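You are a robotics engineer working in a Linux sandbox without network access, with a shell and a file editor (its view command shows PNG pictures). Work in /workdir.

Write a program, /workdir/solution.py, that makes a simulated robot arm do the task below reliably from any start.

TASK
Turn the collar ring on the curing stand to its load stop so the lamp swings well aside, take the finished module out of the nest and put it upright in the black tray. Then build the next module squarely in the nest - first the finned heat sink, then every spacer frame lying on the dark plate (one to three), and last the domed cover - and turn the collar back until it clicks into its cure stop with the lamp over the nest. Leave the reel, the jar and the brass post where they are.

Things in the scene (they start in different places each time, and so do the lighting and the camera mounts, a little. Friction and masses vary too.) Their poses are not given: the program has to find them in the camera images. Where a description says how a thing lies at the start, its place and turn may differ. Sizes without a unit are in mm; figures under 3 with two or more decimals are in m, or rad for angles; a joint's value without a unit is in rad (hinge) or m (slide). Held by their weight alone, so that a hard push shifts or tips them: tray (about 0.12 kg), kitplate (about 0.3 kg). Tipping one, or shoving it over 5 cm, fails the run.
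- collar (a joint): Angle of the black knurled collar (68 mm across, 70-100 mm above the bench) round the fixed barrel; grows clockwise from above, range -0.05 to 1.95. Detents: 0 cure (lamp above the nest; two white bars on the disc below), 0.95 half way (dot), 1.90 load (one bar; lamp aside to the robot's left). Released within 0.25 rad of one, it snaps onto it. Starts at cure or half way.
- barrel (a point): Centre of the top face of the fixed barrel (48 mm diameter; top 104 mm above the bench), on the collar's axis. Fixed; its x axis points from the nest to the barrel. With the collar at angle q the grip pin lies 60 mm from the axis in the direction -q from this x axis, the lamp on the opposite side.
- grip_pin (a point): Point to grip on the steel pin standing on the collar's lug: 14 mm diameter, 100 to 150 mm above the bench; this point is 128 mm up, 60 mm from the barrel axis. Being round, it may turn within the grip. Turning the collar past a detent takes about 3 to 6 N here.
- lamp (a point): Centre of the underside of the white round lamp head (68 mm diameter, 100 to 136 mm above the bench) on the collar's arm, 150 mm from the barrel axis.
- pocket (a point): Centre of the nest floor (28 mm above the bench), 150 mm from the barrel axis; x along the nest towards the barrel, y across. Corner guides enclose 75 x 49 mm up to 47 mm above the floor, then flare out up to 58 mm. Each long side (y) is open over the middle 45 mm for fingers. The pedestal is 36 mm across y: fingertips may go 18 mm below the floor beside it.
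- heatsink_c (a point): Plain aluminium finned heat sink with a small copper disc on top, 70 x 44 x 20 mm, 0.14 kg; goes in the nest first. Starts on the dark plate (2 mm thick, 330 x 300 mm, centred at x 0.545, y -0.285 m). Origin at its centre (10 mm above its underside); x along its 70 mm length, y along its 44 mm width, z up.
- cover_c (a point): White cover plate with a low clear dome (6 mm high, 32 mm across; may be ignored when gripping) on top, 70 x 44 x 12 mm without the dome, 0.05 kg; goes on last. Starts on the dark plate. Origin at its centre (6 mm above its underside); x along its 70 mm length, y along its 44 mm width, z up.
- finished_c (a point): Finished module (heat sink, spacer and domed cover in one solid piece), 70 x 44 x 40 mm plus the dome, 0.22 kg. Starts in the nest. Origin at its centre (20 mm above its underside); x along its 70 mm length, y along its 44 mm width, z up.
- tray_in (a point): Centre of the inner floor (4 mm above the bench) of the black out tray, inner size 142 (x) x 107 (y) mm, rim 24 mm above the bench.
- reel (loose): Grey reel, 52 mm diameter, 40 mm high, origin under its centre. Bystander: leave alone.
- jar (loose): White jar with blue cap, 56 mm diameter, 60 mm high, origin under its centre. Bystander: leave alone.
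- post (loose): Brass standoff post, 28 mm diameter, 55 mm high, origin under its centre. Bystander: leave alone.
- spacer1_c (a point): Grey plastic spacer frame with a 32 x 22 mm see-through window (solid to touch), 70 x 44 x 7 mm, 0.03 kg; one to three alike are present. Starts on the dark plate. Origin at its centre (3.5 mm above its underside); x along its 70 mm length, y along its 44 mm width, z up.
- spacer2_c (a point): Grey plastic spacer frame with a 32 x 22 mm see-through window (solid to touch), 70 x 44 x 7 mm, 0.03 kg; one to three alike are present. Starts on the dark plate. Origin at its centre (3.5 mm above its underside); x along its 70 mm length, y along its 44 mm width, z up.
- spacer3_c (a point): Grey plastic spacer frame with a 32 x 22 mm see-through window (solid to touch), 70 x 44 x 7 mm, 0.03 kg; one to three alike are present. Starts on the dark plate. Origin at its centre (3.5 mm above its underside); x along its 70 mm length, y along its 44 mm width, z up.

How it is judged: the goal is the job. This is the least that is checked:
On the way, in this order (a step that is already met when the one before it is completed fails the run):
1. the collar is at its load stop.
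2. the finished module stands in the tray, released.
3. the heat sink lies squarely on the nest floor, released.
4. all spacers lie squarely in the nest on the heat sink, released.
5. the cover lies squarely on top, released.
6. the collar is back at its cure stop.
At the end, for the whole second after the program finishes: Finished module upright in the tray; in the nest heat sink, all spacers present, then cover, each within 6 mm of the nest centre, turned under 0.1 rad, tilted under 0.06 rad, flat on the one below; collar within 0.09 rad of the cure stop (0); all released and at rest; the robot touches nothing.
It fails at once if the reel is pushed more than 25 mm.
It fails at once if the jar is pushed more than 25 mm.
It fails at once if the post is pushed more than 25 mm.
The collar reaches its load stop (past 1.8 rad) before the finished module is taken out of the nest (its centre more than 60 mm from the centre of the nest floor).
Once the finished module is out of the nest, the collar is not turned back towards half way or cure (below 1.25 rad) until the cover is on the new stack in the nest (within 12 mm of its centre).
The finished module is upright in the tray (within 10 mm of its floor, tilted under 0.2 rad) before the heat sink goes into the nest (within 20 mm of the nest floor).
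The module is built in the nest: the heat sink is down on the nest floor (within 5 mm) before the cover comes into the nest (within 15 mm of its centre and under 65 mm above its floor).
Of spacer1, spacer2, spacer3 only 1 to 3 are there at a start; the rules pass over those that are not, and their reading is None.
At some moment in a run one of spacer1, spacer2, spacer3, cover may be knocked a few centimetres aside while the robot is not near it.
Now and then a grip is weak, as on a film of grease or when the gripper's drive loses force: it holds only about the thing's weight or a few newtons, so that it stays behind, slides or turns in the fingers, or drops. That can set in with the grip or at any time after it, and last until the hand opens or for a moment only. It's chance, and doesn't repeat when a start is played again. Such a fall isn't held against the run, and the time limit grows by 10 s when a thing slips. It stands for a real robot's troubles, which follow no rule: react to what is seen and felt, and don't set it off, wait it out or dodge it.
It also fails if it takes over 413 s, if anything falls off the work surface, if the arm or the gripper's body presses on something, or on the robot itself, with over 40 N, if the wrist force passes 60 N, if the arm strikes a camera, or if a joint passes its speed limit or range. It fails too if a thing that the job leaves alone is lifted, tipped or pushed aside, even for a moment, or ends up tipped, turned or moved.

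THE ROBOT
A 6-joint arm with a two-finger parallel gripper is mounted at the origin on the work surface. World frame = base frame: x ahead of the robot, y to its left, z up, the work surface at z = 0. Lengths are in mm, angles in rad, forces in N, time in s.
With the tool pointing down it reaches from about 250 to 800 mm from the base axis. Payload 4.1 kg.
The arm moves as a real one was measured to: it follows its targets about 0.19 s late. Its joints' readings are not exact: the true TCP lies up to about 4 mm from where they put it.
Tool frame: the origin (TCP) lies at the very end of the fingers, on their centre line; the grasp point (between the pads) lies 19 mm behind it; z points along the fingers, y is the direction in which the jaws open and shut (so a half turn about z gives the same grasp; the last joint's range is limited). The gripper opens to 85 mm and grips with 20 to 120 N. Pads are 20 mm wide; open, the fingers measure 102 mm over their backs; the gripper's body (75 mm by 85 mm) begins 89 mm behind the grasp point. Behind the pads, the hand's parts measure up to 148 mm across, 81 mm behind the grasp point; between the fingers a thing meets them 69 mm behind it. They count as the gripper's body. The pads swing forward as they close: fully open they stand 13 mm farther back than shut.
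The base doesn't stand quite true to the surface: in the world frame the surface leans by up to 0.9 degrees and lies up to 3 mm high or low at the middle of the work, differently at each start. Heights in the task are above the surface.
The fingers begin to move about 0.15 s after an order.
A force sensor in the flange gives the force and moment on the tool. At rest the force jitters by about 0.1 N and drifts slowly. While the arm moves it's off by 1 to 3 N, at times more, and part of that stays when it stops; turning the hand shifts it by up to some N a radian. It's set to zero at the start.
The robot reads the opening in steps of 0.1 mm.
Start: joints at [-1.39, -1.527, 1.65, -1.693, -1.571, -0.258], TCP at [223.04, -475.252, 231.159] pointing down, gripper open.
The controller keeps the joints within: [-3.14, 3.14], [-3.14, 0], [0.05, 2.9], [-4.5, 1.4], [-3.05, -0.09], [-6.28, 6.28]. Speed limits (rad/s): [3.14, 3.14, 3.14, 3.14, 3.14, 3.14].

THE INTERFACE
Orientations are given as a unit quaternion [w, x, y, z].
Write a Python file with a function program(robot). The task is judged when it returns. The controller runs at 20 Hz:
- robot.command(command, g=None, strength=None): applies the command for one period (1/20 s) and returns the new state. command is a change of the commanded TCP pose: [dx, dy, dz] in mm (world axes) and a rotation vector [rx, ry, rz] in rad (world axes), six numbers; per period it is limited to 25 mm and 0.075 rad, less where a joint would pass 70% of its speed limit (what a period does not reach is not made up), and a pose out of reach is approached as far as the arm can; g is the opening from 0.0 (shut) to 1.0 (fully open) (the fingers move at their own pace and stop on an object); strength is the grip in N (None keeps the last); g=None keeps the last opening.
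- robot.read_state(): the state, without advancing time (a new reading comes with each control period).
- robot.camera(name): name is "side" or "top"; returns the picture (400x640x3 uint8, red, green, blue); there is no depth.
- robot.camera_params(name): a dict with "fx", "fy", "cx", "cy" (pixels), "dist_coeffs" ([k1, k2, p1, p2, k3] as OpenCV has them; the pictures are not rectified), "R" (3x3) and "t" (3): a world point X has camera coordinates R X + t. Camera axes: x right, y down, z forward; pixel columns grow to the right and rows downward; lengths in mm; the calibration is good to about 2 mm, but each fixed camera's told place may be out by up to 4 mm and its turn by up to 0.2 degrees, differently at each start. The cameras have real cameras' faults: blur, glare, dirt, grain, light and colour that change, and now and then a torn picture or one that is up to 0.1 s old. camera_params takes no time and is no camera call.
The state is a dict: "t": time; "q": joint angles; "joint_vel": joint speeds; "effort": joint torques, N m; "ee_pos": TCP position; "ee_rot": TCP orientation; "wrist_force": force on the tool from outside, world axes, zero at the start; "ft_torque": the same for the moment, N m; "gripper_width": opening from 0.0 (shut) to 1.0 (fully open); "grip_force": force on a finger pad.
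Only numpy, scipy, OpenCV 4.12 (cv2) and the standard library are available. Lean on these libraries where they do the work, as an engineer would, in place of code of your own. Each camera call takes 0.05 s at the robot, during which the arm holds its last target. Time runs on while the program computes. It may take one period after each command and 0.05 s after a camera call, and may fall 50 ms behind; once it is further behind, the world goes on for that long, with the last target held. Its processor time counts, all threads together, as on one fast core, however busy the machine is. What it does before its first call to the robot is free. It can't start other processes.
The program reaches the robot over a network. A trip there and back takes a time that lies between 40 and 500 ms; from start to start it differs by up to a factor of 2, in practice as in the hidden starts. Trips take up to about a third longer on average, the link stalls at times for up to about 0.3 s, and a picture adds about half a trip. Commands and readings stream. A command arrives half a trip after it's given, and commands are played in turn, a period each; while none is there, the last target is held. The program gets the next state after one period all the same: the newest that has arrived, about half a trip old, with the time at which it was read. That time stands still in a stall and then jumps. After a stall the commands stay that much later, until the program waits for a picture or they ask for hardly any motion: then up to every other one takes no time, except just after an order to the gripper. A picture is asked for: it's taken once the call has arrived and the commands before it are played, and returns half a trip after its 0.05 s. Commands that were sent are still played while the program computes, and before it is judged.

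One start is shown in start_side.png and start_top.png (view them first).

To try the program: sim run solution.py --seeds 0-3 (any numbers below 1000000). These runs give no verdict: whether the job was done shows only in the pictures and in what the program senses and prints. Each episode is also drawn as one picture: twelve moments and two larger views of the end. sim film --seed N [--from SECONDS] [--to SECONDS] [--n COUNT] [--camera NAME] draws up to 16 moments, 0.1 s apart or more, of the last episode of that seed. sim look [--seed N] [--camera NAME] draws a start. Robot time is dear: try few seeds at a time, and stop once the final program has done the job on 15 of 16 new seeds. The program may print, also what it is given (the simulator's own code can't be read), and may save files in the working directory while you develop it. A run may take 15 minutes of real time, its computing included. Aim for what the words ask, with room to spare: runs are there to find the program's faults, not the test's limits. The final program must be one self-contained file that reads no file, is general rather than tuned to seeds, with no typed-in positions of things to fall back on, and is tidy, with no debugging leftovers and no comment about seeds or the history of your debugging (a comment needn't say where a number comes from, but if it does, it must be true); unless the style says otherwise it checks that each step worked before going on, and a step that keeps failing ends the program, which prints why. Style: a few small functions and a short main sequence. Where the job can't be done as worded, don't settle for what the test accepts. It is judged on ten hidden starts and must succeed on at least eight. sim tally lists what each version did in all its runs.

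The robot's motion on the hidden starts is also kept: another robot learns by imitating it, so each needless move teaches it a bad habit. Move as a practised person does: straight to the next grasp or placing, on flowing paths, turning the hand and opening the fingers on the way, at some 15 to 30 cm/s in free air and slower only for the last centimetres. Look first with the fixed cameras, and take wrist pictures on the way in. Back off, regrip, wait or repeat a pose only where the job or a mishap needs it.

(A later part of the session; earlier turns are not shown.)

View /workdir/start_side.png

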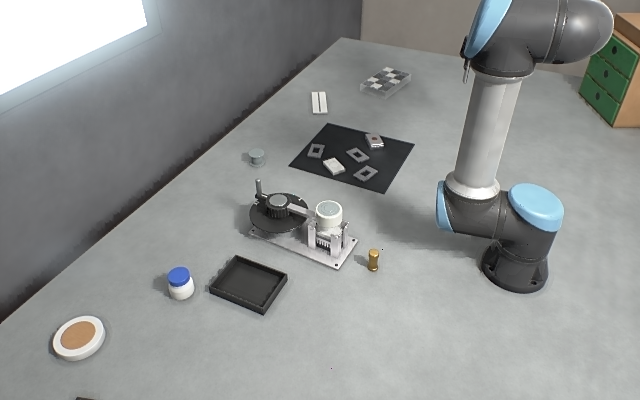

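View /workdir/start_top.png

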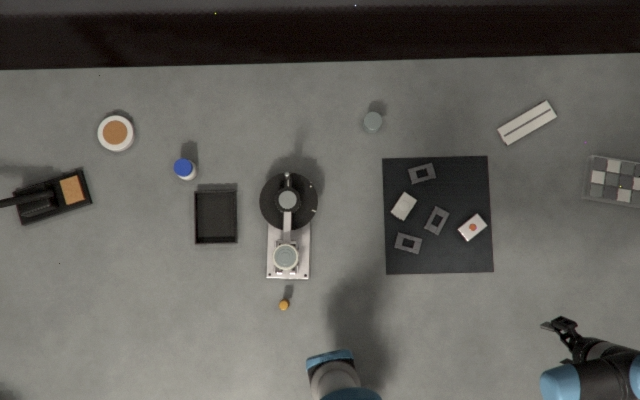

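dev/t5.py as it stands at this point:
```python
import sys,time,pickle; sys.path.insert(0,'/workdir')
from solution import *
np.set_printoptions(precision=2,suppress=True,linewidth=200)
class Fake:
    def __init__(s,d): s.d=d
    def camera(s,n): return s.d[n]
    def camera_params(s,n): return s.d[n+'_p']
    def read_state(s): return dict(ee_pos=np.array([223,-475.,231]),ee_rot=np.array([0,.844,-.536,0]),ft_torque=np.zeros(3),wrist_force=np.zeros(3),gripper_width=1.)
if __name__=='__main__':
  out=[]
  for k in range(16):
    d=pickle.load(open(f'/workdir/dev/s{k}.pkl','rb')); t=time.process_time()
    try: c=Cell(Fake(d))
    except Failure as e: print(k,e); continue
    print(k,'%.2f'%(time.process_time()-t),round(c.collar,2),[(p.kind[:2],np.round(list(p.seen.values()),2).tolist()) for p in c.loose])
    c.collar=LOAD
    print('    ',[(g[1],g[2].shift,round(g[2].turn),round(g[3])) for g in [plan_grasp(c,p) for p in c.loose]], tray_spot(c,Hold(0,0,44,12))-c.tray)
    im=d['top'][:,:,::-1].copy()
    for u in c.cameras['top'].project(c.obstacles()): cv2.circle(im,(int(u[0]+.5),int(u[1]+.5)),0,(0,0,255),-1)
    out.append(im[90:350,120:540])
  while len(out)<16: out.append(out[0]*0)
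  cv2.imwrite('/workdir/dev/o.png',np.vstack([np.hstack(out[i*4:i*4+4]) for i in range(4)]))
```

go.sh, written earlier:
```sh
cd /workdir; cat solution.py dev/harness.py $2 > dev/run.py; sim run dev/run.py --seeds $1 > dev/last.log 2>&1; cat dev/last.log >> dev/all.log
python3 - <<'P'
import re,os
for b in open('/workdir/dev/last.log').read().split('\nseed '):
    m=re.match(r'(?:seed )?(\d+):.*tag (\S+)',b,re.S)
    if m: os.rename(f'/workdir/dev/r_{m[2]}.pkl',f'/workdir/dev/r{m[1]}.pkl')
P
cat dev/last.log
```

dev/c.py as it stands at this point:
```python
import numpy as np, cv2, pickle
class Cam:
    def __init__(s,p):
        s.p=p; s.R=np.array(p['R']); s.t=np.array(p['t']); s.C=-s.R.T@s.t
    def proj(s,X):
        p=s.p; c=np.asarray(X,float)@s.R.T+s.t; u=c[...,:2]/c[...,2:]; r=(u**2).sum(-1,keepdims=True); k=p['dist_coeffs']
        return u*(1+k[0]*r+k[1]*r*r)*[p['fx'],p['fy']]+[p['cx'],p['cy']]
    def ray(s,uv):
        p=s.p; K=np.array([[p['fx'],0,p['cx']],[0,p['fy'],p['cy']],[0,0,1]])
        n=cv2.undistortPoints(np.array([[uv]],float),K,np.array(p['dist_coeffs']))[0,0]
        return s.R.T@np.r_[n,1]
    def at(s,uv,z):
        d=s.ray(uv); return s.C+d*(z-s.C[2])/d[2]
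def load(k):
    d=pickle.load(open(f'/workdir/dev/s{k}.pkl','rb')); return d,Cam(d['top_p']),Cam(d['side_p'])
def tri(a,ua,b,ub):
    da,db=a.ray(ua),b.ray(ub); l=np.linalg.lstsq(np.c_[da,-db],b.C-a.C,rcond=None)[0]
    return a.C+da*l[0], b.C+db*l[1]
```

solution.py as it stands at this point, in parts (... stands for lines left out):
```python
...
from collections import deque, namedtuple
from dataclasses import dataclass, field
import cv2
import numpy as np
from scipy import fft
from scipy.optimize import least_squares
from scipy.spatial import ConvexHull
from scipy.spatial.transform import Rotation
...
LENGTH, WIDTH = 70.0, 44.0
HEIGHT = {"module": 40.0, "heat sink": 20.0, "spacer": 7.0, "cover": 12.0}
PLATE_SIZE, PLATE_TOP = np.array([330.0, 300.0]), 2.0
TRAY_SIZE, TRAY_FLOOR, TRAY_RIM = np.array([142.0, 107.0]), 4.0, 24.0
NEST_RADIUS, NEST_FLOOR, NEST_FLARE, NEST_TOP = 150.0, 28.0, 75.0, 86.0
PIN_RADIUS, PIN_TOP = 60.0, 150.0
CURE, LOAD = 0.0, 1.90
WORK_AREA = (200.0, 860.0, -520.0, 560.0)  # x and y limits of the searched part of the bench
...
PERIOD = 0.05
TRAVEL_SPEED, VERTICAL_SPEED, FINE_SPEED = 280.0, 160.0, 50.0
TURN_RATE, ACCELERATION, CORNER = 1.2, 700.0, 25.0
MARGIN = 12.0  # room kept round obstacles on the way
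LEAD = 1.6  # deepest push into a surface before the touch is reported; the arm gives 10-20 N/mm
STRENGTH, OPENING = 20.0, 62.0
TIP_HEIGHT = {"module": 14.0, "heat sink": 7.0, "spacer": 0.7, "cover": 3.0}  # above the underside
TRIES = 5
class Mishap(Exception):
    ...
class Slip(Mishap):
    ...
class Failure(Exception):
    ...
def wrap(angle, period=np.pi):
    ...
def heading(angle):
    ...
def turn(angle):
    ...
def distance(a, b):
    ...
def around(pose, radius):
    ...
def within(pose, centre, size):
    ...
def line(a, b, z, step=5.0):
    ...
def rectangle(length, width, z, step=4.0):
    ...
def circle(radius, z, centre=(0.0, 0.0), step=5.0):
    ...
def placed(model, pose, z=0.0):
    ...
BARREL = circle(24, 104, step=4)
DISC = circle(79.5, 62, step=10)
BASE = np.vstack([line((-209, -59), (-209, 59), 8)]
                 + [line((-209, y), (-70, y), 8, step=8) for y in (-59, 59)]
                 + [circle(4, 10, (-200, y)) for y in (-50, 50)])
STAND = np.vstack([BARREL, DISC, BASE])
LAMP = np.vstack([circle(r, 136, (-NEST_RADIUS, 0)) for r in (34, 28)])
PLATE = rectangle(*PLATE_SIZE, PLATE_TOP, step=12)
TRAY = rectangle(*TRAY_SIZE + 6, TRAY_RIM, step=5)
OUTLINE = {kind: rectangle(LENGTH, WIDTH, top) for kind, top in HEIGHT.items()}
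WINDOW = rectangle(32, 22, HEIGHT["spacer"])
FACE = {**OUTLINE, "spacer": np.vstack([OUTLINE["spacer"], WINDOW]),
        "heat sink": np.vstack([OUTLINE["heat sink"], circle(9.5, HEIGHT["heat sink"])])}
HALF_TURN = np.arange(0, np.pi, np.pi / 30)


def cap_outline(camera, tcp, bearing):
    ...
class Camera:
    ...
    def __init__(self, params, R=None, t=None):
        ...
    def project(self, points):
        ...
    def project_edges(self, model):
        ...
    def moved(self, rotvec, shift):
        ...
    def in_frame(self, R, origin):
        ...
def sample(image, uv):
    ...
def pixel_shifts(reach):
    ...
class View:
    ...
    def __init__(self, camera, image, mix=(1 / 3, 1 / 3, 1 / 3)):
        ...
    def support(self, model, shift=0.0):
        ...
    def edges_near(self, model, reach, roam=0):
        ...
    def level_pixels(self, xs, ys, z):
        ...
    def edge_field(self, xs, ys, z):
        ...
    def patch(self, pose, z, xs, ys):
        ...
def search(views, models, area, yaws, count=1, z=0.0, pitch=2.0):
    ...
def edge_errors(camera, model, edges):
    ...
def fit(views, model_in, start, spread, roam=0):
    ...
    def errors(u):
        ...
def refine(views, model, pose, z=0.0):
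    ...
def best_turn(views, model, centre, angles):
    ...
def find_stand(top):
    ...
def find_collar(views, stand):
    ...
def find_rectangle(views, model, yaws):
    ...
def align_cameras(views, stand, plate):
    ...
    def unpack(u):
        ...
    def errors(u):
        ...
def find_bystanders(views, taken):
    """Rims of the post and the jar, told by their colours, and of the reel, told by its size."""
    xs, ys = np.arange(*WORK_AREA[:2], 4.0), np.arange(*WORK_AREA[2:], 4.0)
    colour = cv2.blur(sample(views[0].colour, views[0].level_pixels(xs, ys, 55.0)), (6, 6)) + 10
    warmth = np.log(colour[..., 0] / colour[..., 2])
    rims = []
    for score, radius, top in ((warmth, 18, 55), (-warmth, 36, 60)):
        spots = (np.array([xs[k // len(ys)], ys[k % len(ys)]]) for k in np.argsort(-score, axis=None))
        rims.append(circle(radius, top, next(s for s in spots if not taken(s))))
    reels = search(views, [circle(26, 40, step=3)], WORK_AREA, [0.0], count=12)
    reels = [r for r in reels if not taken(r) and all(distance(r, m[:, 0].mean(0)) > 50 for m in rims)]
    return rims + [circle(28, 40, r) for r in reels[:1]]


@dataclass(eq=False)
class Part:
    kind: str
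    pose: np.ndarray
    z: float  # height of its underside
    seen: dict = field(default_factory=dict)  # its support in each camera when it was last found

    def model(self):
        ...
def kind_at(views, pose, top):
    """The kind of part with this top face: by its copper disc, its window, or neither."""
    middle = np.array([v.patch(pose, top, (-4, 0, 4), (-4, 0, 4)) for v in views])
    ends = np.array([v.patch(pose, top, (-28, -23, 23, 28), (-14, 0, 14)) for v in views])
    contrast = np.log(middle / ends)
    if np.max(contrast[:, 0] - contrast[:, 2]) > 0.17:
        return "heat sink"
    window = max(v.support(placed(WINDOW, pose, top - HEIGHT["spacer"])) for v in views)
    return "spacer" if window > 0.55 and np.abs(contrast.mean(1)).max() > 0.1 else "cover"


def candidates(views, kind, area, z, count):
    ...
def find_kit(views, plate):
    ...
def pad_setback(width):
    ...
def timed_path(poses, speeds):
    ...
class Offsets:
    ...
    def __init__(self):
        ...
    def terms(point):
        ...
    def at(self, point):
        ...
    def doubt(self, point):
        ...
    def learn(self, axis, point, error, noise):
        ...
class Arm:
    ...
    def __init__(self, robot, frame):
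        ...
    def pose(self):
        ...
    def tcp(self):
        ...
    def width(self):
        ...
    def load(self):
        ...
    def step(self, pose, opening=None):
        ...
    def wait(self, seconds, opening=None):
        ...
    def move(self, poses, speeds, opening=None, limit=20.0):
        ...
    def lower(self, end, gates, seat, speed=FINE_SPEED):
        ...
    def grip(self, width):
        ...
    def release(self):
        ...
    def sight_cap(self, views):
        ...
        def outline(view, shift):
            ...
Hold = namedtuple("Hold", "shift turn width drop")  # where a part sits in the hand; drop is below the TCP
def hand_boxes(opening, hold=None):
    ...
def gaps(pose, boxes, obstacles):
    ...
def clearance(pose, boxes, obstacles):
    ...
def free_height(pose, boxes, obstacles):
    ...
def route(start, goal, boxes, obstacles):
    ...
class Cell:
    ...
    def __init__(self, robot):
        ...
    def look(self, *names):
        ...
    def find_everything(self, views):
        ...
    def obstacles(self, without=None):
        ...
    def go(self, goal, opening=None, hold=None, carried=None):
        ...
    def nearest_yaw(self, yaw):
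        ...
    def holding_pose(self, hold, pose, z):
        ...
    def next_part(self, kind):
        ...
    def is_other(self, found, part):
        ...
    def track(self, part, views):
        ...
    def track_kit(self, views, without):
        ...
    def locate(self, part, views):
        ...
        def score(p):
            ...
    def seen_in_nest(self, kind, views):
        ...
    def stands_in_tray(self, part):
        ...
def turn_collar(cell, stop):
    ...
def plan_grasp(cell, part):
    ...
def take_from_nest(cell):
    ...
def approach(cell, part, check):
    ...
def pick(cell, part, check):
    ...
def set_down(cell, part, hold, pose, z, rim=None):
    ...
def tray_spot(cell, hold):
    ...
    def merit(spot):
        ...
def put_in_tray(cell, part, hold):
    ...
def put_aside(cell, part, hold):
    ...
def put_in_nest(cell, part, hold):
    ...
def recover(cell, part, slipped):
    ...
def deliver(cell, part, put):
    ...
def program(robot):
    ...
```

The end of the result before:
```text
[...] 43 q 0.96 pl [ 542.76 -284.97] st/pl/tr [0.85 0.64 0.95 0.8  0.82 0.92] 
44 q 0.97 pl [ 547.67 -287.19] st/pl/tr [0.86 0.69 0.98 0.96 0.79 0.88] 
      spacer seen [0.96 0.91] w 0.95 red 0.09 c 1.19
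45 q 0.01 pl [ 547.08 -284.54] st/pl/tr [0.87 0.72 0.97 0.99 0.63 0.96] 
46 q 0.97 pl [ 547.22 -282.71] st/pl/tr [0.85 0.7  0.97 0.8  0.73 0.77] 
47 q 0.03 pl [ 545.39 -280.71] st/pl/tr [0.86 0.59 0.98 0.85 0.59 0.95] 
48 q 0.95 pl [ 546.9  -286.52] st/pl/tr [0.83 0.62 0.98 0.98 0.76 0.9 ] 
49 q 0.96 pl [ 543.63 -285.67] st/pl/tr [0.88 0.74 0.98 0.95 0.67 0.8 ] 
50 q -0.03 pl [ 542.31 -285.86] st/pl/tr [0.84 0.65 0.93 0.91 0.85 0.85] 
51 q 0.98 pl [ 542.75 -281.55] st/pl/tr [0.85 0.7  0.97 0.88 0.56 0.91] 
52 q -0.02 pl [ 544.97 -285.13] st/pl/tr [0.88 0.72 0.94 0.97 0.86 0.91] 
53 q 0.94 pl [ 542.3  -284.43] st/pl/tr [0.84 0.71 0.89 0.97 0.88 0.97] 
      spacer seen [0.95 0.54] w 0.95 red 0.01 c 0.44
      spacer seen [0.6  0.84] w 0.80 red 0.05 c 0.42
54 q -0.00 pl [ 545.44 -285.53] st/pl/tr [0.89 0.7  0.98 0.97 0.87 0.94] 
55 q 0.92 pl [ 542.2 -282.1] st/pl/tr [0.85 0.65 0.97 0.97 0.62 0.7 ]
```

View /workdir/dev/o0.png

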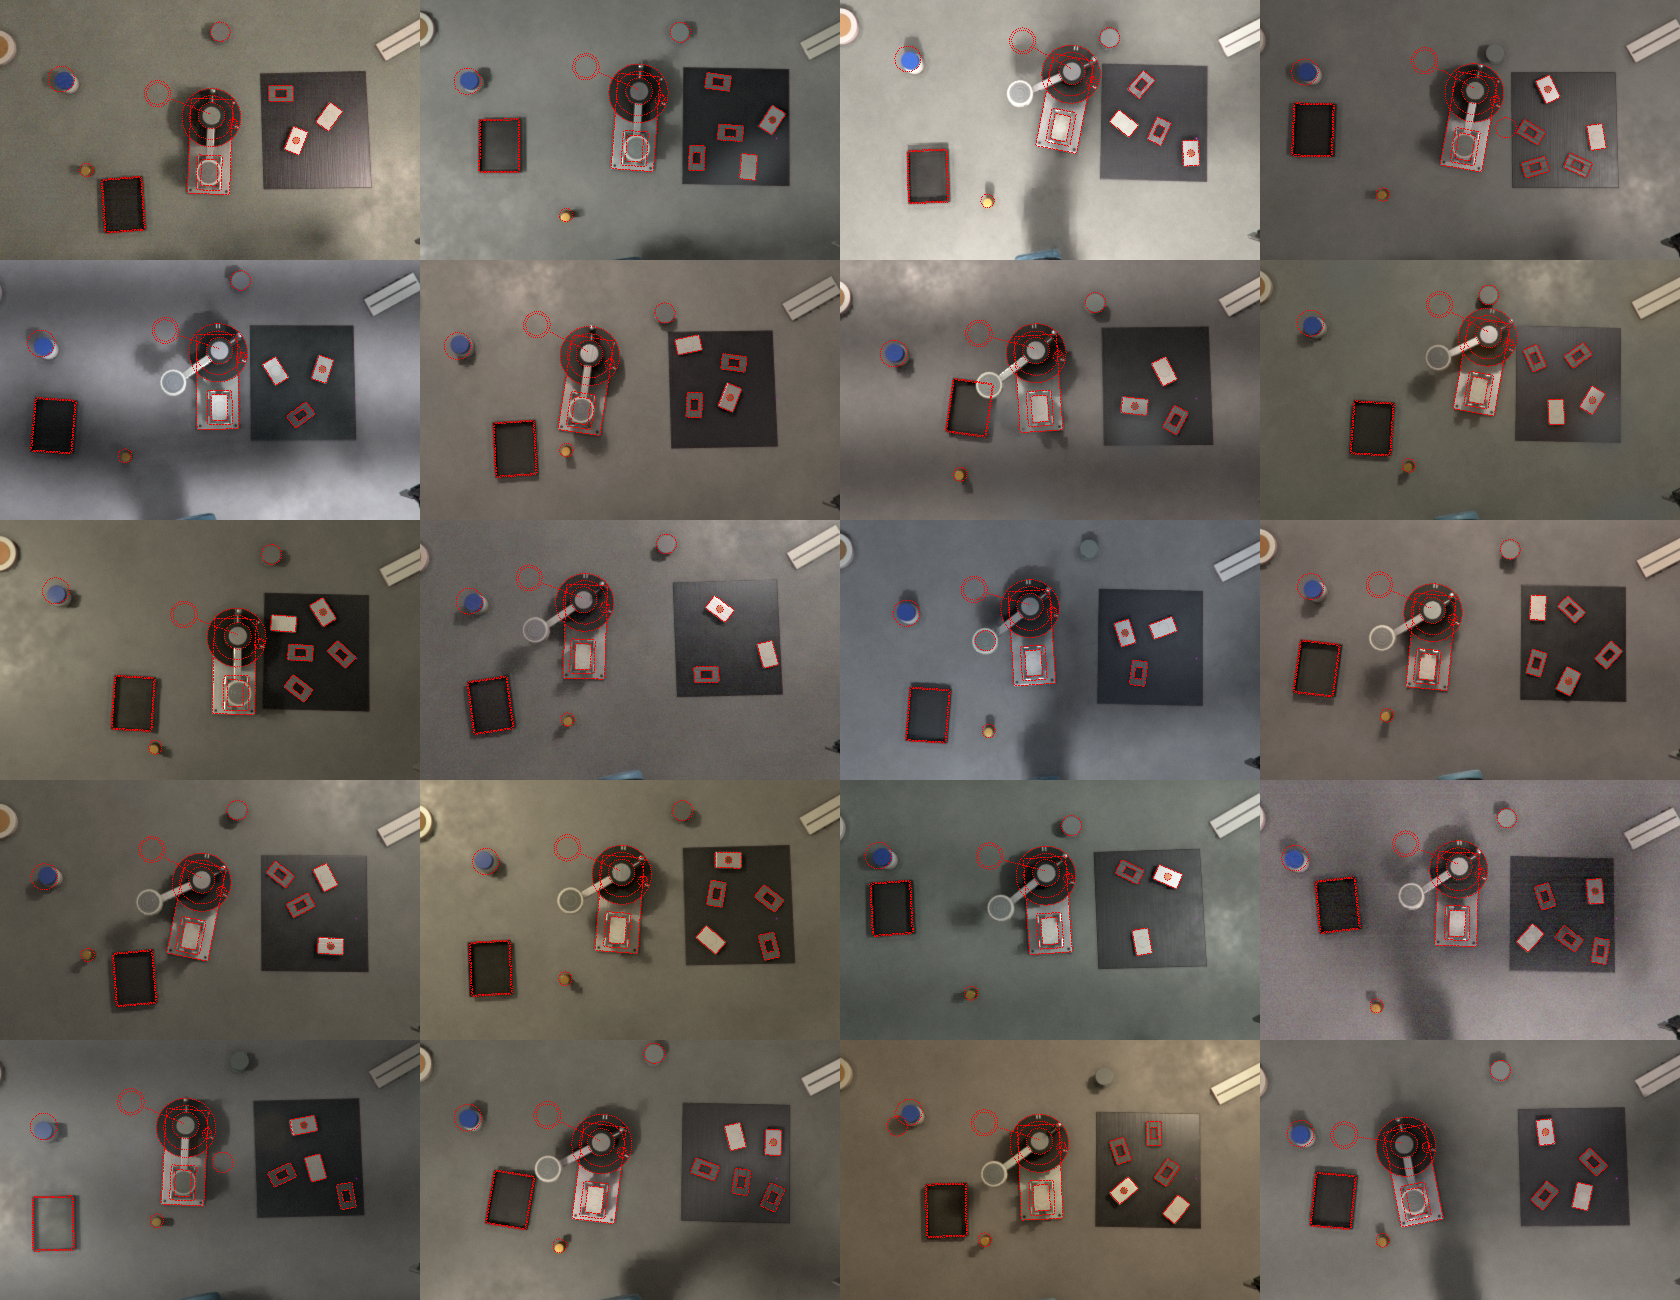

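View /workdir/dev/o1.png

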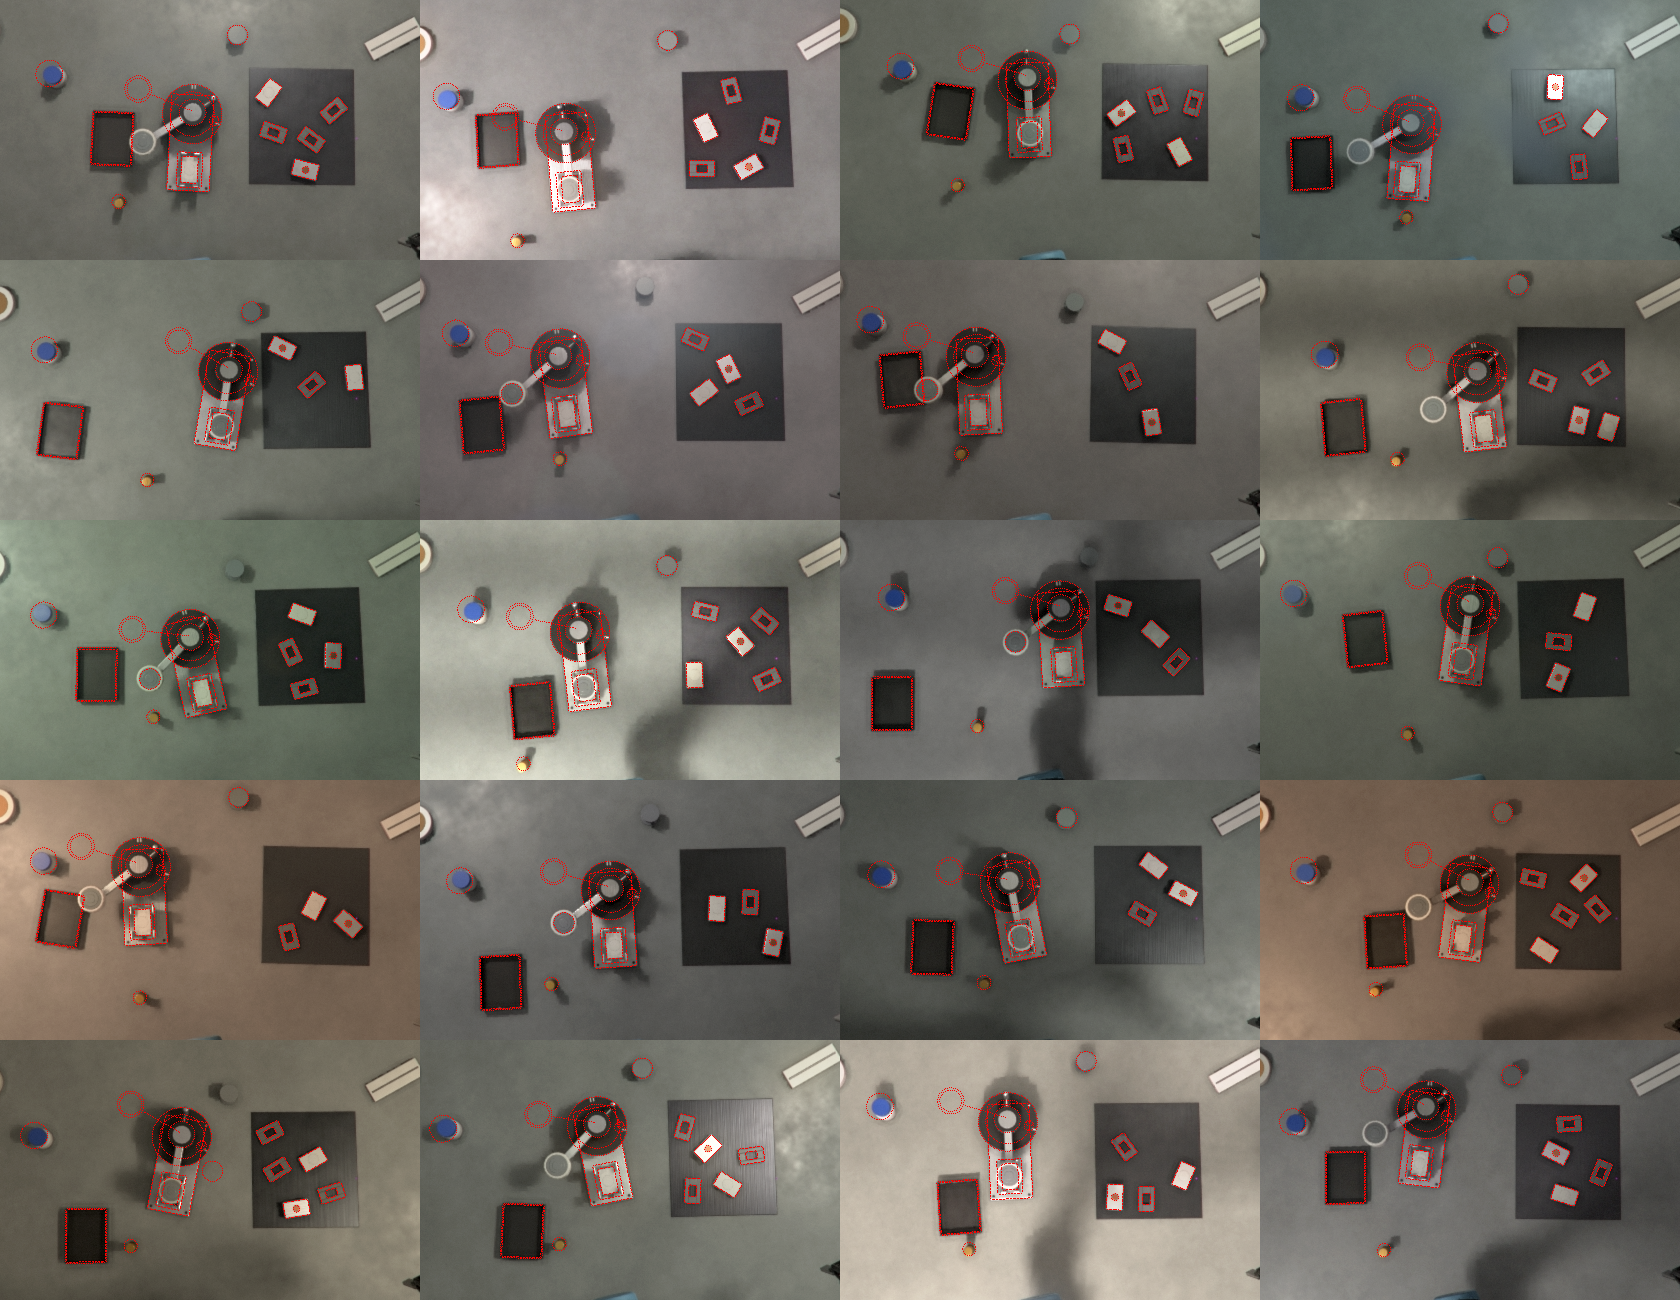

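```bash
cd /workdir; python3 - <<'E'
s=open('solution.py').read()
def rep(a,b):
    global s
    assert s.count(a)==1,(s.count(a),a); s=s.replace(a,b)
a=s.index("    reels = search("); b=s.index("@dataclass")
s=s[:a]+'''    for pose in search(views[:1], [REEL], WORK_AREA, [0.0], count=30):
        if not taken(pose) and all(distance(pose, rim[:, 0].mean(0)) > 60 for rim in rims):
            return rims + [placed(REEL, pose)] * bool(views[0].support(placed(REEL, pose)) > 0.4)
    return rims


'''+s[b:]
rep("rims + [placed(REEL, pose)] * bool(views[0].support(placed(REEL, pose)) > 0.4)","rims + [placed(REEL, pose)] if views[0].support(placed(REEL, pose)) > 0.4 else rims")
rep("OUTLINE = {","REEL = circle(26, 40, step=3)\nOUTLINE = {")
rep('''    if np.max(contrast[:, 0] - contrast[:, 2]) > 0.17:
        return "heat sink"
    window = max(v.support(placed(WINDOW, pose, top - HEIGHT["spacer"])) for v in views)
''','''    window = max(v.support(placed(WINDOW, pose, top - HEIGHT["spacer"])) for v in views)
    if np.max(contrast[:, 0] - contrast[:, 2]) > 0.17 and window < 0.75:
        return "heat sink"
''')
open('solution.py','w').write(s)
E
cat > dev/t9.py <<'E'
from t5 import *
from multiprocessing import Pool
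def one(k):
    c=Cell(Fake(pickle.load(open(f'/workdir/dev/s{k}.pkl','rb')))); c.collar=LOAD
    if k==11:
        p=c.next_part('spacer'); h=Hold(0,0,44,-1.6); P=c.holding_pose(h,p.pose,2)-[0,0,2,0]
        print([clearance(P,hand_boxes(54)[i:i+1],c.obstacles(p)) for i in range(6)])
    return k,len(c.loose),c.bystanders[2][:,0].mean(0)[:2].round().tolist() if len(c.bystanders)>2 else None
if __name__=='__main__': print(Pool(4).map(one,range(56)))
E
cd dev; OMP_NUM_THREADS=1 python3 t9.py
cat > drop.py <<'E'

_plan={}
def HOOK(R,g):
    # dev only: open the fingers for a moment while carrying, at chosen distances from the nest
    c=_C.get('c'); 
    if R.__dict__.get('n',0)>0: R.n-=1; return 0.62
    if c and c.arm.held_width and _C.get('part') is not None:
        k=_C['part'].kind; d=distance(c.arm.pose,c.nest); L=_plan.get(k)
        if L and (d>L[0] if k=='module' else d<L[0]):
            print('DROP',k,L.pop(0)); R.n=3; return 0.62
    return g
_C={}
_pick=pick
def pick(cell,part,check):
    _C.update(c=cell,part=part); return _pick(cell,part,check)
E
(cat drop.py; echo "_plan={'module':[170],'heat sink':[140],'spacer':[260,70],'cover':[12]}") > d1.py
bash go.sh 6 dev/d1.py | grep -v learn
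```

```text
[np.float64(22.452394638755973), np.float64(28.76582947333104), np.float64(20.76582947333104), np.float64(7.7658294733310385), np.float64(3.14690077861772), np.float64(32.14690077861772)]
[(0, 3, [644.0, 98.0]), (1, 5, [786.0, -80.0]), (2, 4, [810.0, -102.0]), (3, 4, [542.0, 100.0]), (4, 5, [772.0, -52.0]), (5, 3, [574.0, 148.0]), (6, 4, [532.0, 178.0]), (7, 3, [524.0, 174.0]), (8, 4, [490.0, 254.0]), (9, 4, [494.0, 182.0]), (10, 3, [498.0, 180.0]), (11, 3, [532.0, 88.0]), (12, 5, [602.0, 342.0]), (13, 3, [568.0, 260.0]), (14, 4, [828.0, -138.0]), (15, 3, [776.0, -104.0]), (16, 3, [822.0, -24.0]), (17, 5, [798.0, -116.0]), (18, 4, [614.0, 100.0]), (19, 5, [756.0, -80.0]), (20, 3, [544.0, 84.0]), (21, 4, [396.0, 74.0]), (22, 3, [770.0, -114.0]), (23, 4, [606.0, 88.0]), (24, 5, [810.0, -146.0]), (25, 3, [576.0, 260.0]), (26, 3, [550.0, 186.0]), (27, 5, [544.0, 254.0]), (28, 4, [566.0, 186.0]), (29, 5, [562.0, 182.0]), (30, 3, [554.0, 130.0]), (31, 5, [812.0, -118.0]), (32, 4, [814.0, -92.0]), (33, 5, [512.0, 232.0]), (34, 5, [520.0, 154.0]), (35, 4, [810.0, -82.0]), (36, 5, [492.0, 160.0]), (37, 5, [794.0, -92.0]), (38, 5, [782.0, -34.0]), (39, 4, [476.0, 294.0]), (40, 3, [760.0, -106.0]), (41, 4, [506.0, 316.0]), (42, 3, [512.0, 316.0]), (43, 4, [474.0, 96.0]), (44, 4, [468.0, 164.0]), (45, 5, [764.0, -92.0]), (46, 3, [536.0, 96.0]), (47, 3, [772.0, -76.0]), (48, 3, [546.0, 336.0]), (49, 3, [504.0, 192.0]), (50, 3, [778.0, -56.0]), (51, 5, [546.0, 142.0]), (52, 5, [756.0, -70.0]), (53, 5, [528.0, 176.0]), (54, 4, [822.0, -110.0]), (55, 4, [614.0, 264.0])]
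seed 6: ran (103.85 s, 15.01 s of it while the program computed)
  peaks (forces smoothed over 0.04 s; joint_speed as a share of its limit): {'wrist_N': 21.11, 'joint_speed': 0.52}
  printed:
      1.2 find_everything None ['cover', 'spacer', 'spacer', 'heat sink'] q 0.97
      9.0 grip w 42.7 f 23.0 load [-0.9 -0.7  5.4] dur 0.6
    DROP module 170
    module: it slipped out of the fingers
     15.0 locate True Part(kind='module', pose=array([442.4, 230.3,   0. ]), z=0.0, seen={'top': np.float64(0.9616861450124942), 'side': np.float64(0.957517347622529)})
     19.2 lower end 11.7 gates [ 5.6 38.6 33.7] -> None  dur 1.5 lat 0.2 Fz 1.3
     19.9 grip w 42.7 f 23.1 load [-0.3 -0.8  5.7] dur 0.6
     23.2 lower end 9.3 gates [43.1 43.1 21.2] -> 16.8  dur 2.4 lat 2.3 Fz 8.5
     23.2 set_down module err 1.1 
     23.6 track spacer ['top'] 1.0 [ 652. -282.    2.] [ 666.1 -220.3    2. ]
     29.0 grip w 42.4 f 22.6 load [-0.4 -0.7  4.3] dur 0.6
    DROP heat sink 140
    heat sink: it slipped out of the fingers
     37.0 locate True Part(kind='heat sink', pose=array([494.8, -59.8,   2.8]), z=0.0, seen={'top': np.float64(0.947044620485399), 'side': np.float64(0.3009840325363618)})
     41.6 lower end 4.7 gates [ 6.7 19.7 15.6] -> None  dur 1.8 lat 0.3 Fz 0.8
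     42.2 grip w 42.4 f 22.3 load [-1.  -0.2  3. ] dur 0.5
     46.8 lower end 27.5 gates [105.1  47.1  36.9] -> 33.1  dur 3.2 lat 2.1 Fz 9.4
     46.8 set_down heat sink err 0.4 
     51.7 lower end -12.0 gates [0.5] -> -2.7  dur 1.2 lat 2.5 Fz 6.8
     52.5 grip w 42.2 f 21.0 load [ 0.3 -1.   1.7] dur 0.6
    DROP spacer 260
    spacer: it slipped out of the fingers
     57.2 locate True Part(kind='spacer', pose=array([ 484.3, -201.9,    2. ]), z=2.0, seen={'top': np.float64(0.8971596146331835), 'side': np.float64(0.9289101746213088)})
     60.8 lower end -16.1 gates [-8.5] -> -10.5  dur 1.1 lat 4.2 Fz 13.0
     61.5 grip w 68.0 f 21.7 load [ 0.7 -0.4  3. ] dur 0.5
     64.4 lower end -8.4 gates [37.2  4.2 -3. ] -> -5.0  dur 2.1 lat 2.6 Fz 9.6
     64.4 set_down spacer err 0.3 
    spacer: it was hemmed in and had to be moved
     68.0 locate True Part(kind='spacer', pose=array([ 441.7, -211.1,    2. ]), z=2.0, seen={'top': np.float64(0.9125215380527778), 'side': np.float64(0.9245109196911471)})
     71.6 lower end -9.5 gates [-2.1] -> -4.5  dur 1.2 lat 2.8 Fz 8.8
     72.4 grip w 42.2 f 20.5 load [-0.  -1.   1.4] dur 0.6
    spacer: it slipped out of the fingers
     75.8 lower end -9.3 gates [-2.3] -> -4.4  dur 1.0 lat 3.5 Fz 8.9
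     76.6 grip w 42.2 f 20.5 load [ 0.2 -1.1  1.5] dur 0.6
    DROP spacer 70
    spacer: it slipped out of the fingers
     85.6 locate True Part(kind='spacer', pose=array([ 660.9, -213.7,    2. ]), z=np.float64(43.78257662189614), seen={'top': np.float64(0.9134880486426517), 'side': np.float64(0.13761162195300097)})
     92.4 lower end 31.6 gates [47.4 47.4 44.5] -> None  dur 4.0 lat 0.1 Fz 1.2
    spacer: the fingertips did not come down beside it
    101.9 locate True Part(kind='spacer', pose=array([ 660.9, -213.9,    2. ]), z=np.float64(43.79784945545556), seen={'top': np.float64(0.9019578519634892), 'side': np.float64(0.14339794369057043)})
    stopped: the spacer is not in place after 5 tries
    101.9 tag 20.316
    module off [-0.3 -0.5  0. ]
seed 6 drawn, picture: /workdir/pics/film_70_6.png
1 run
```

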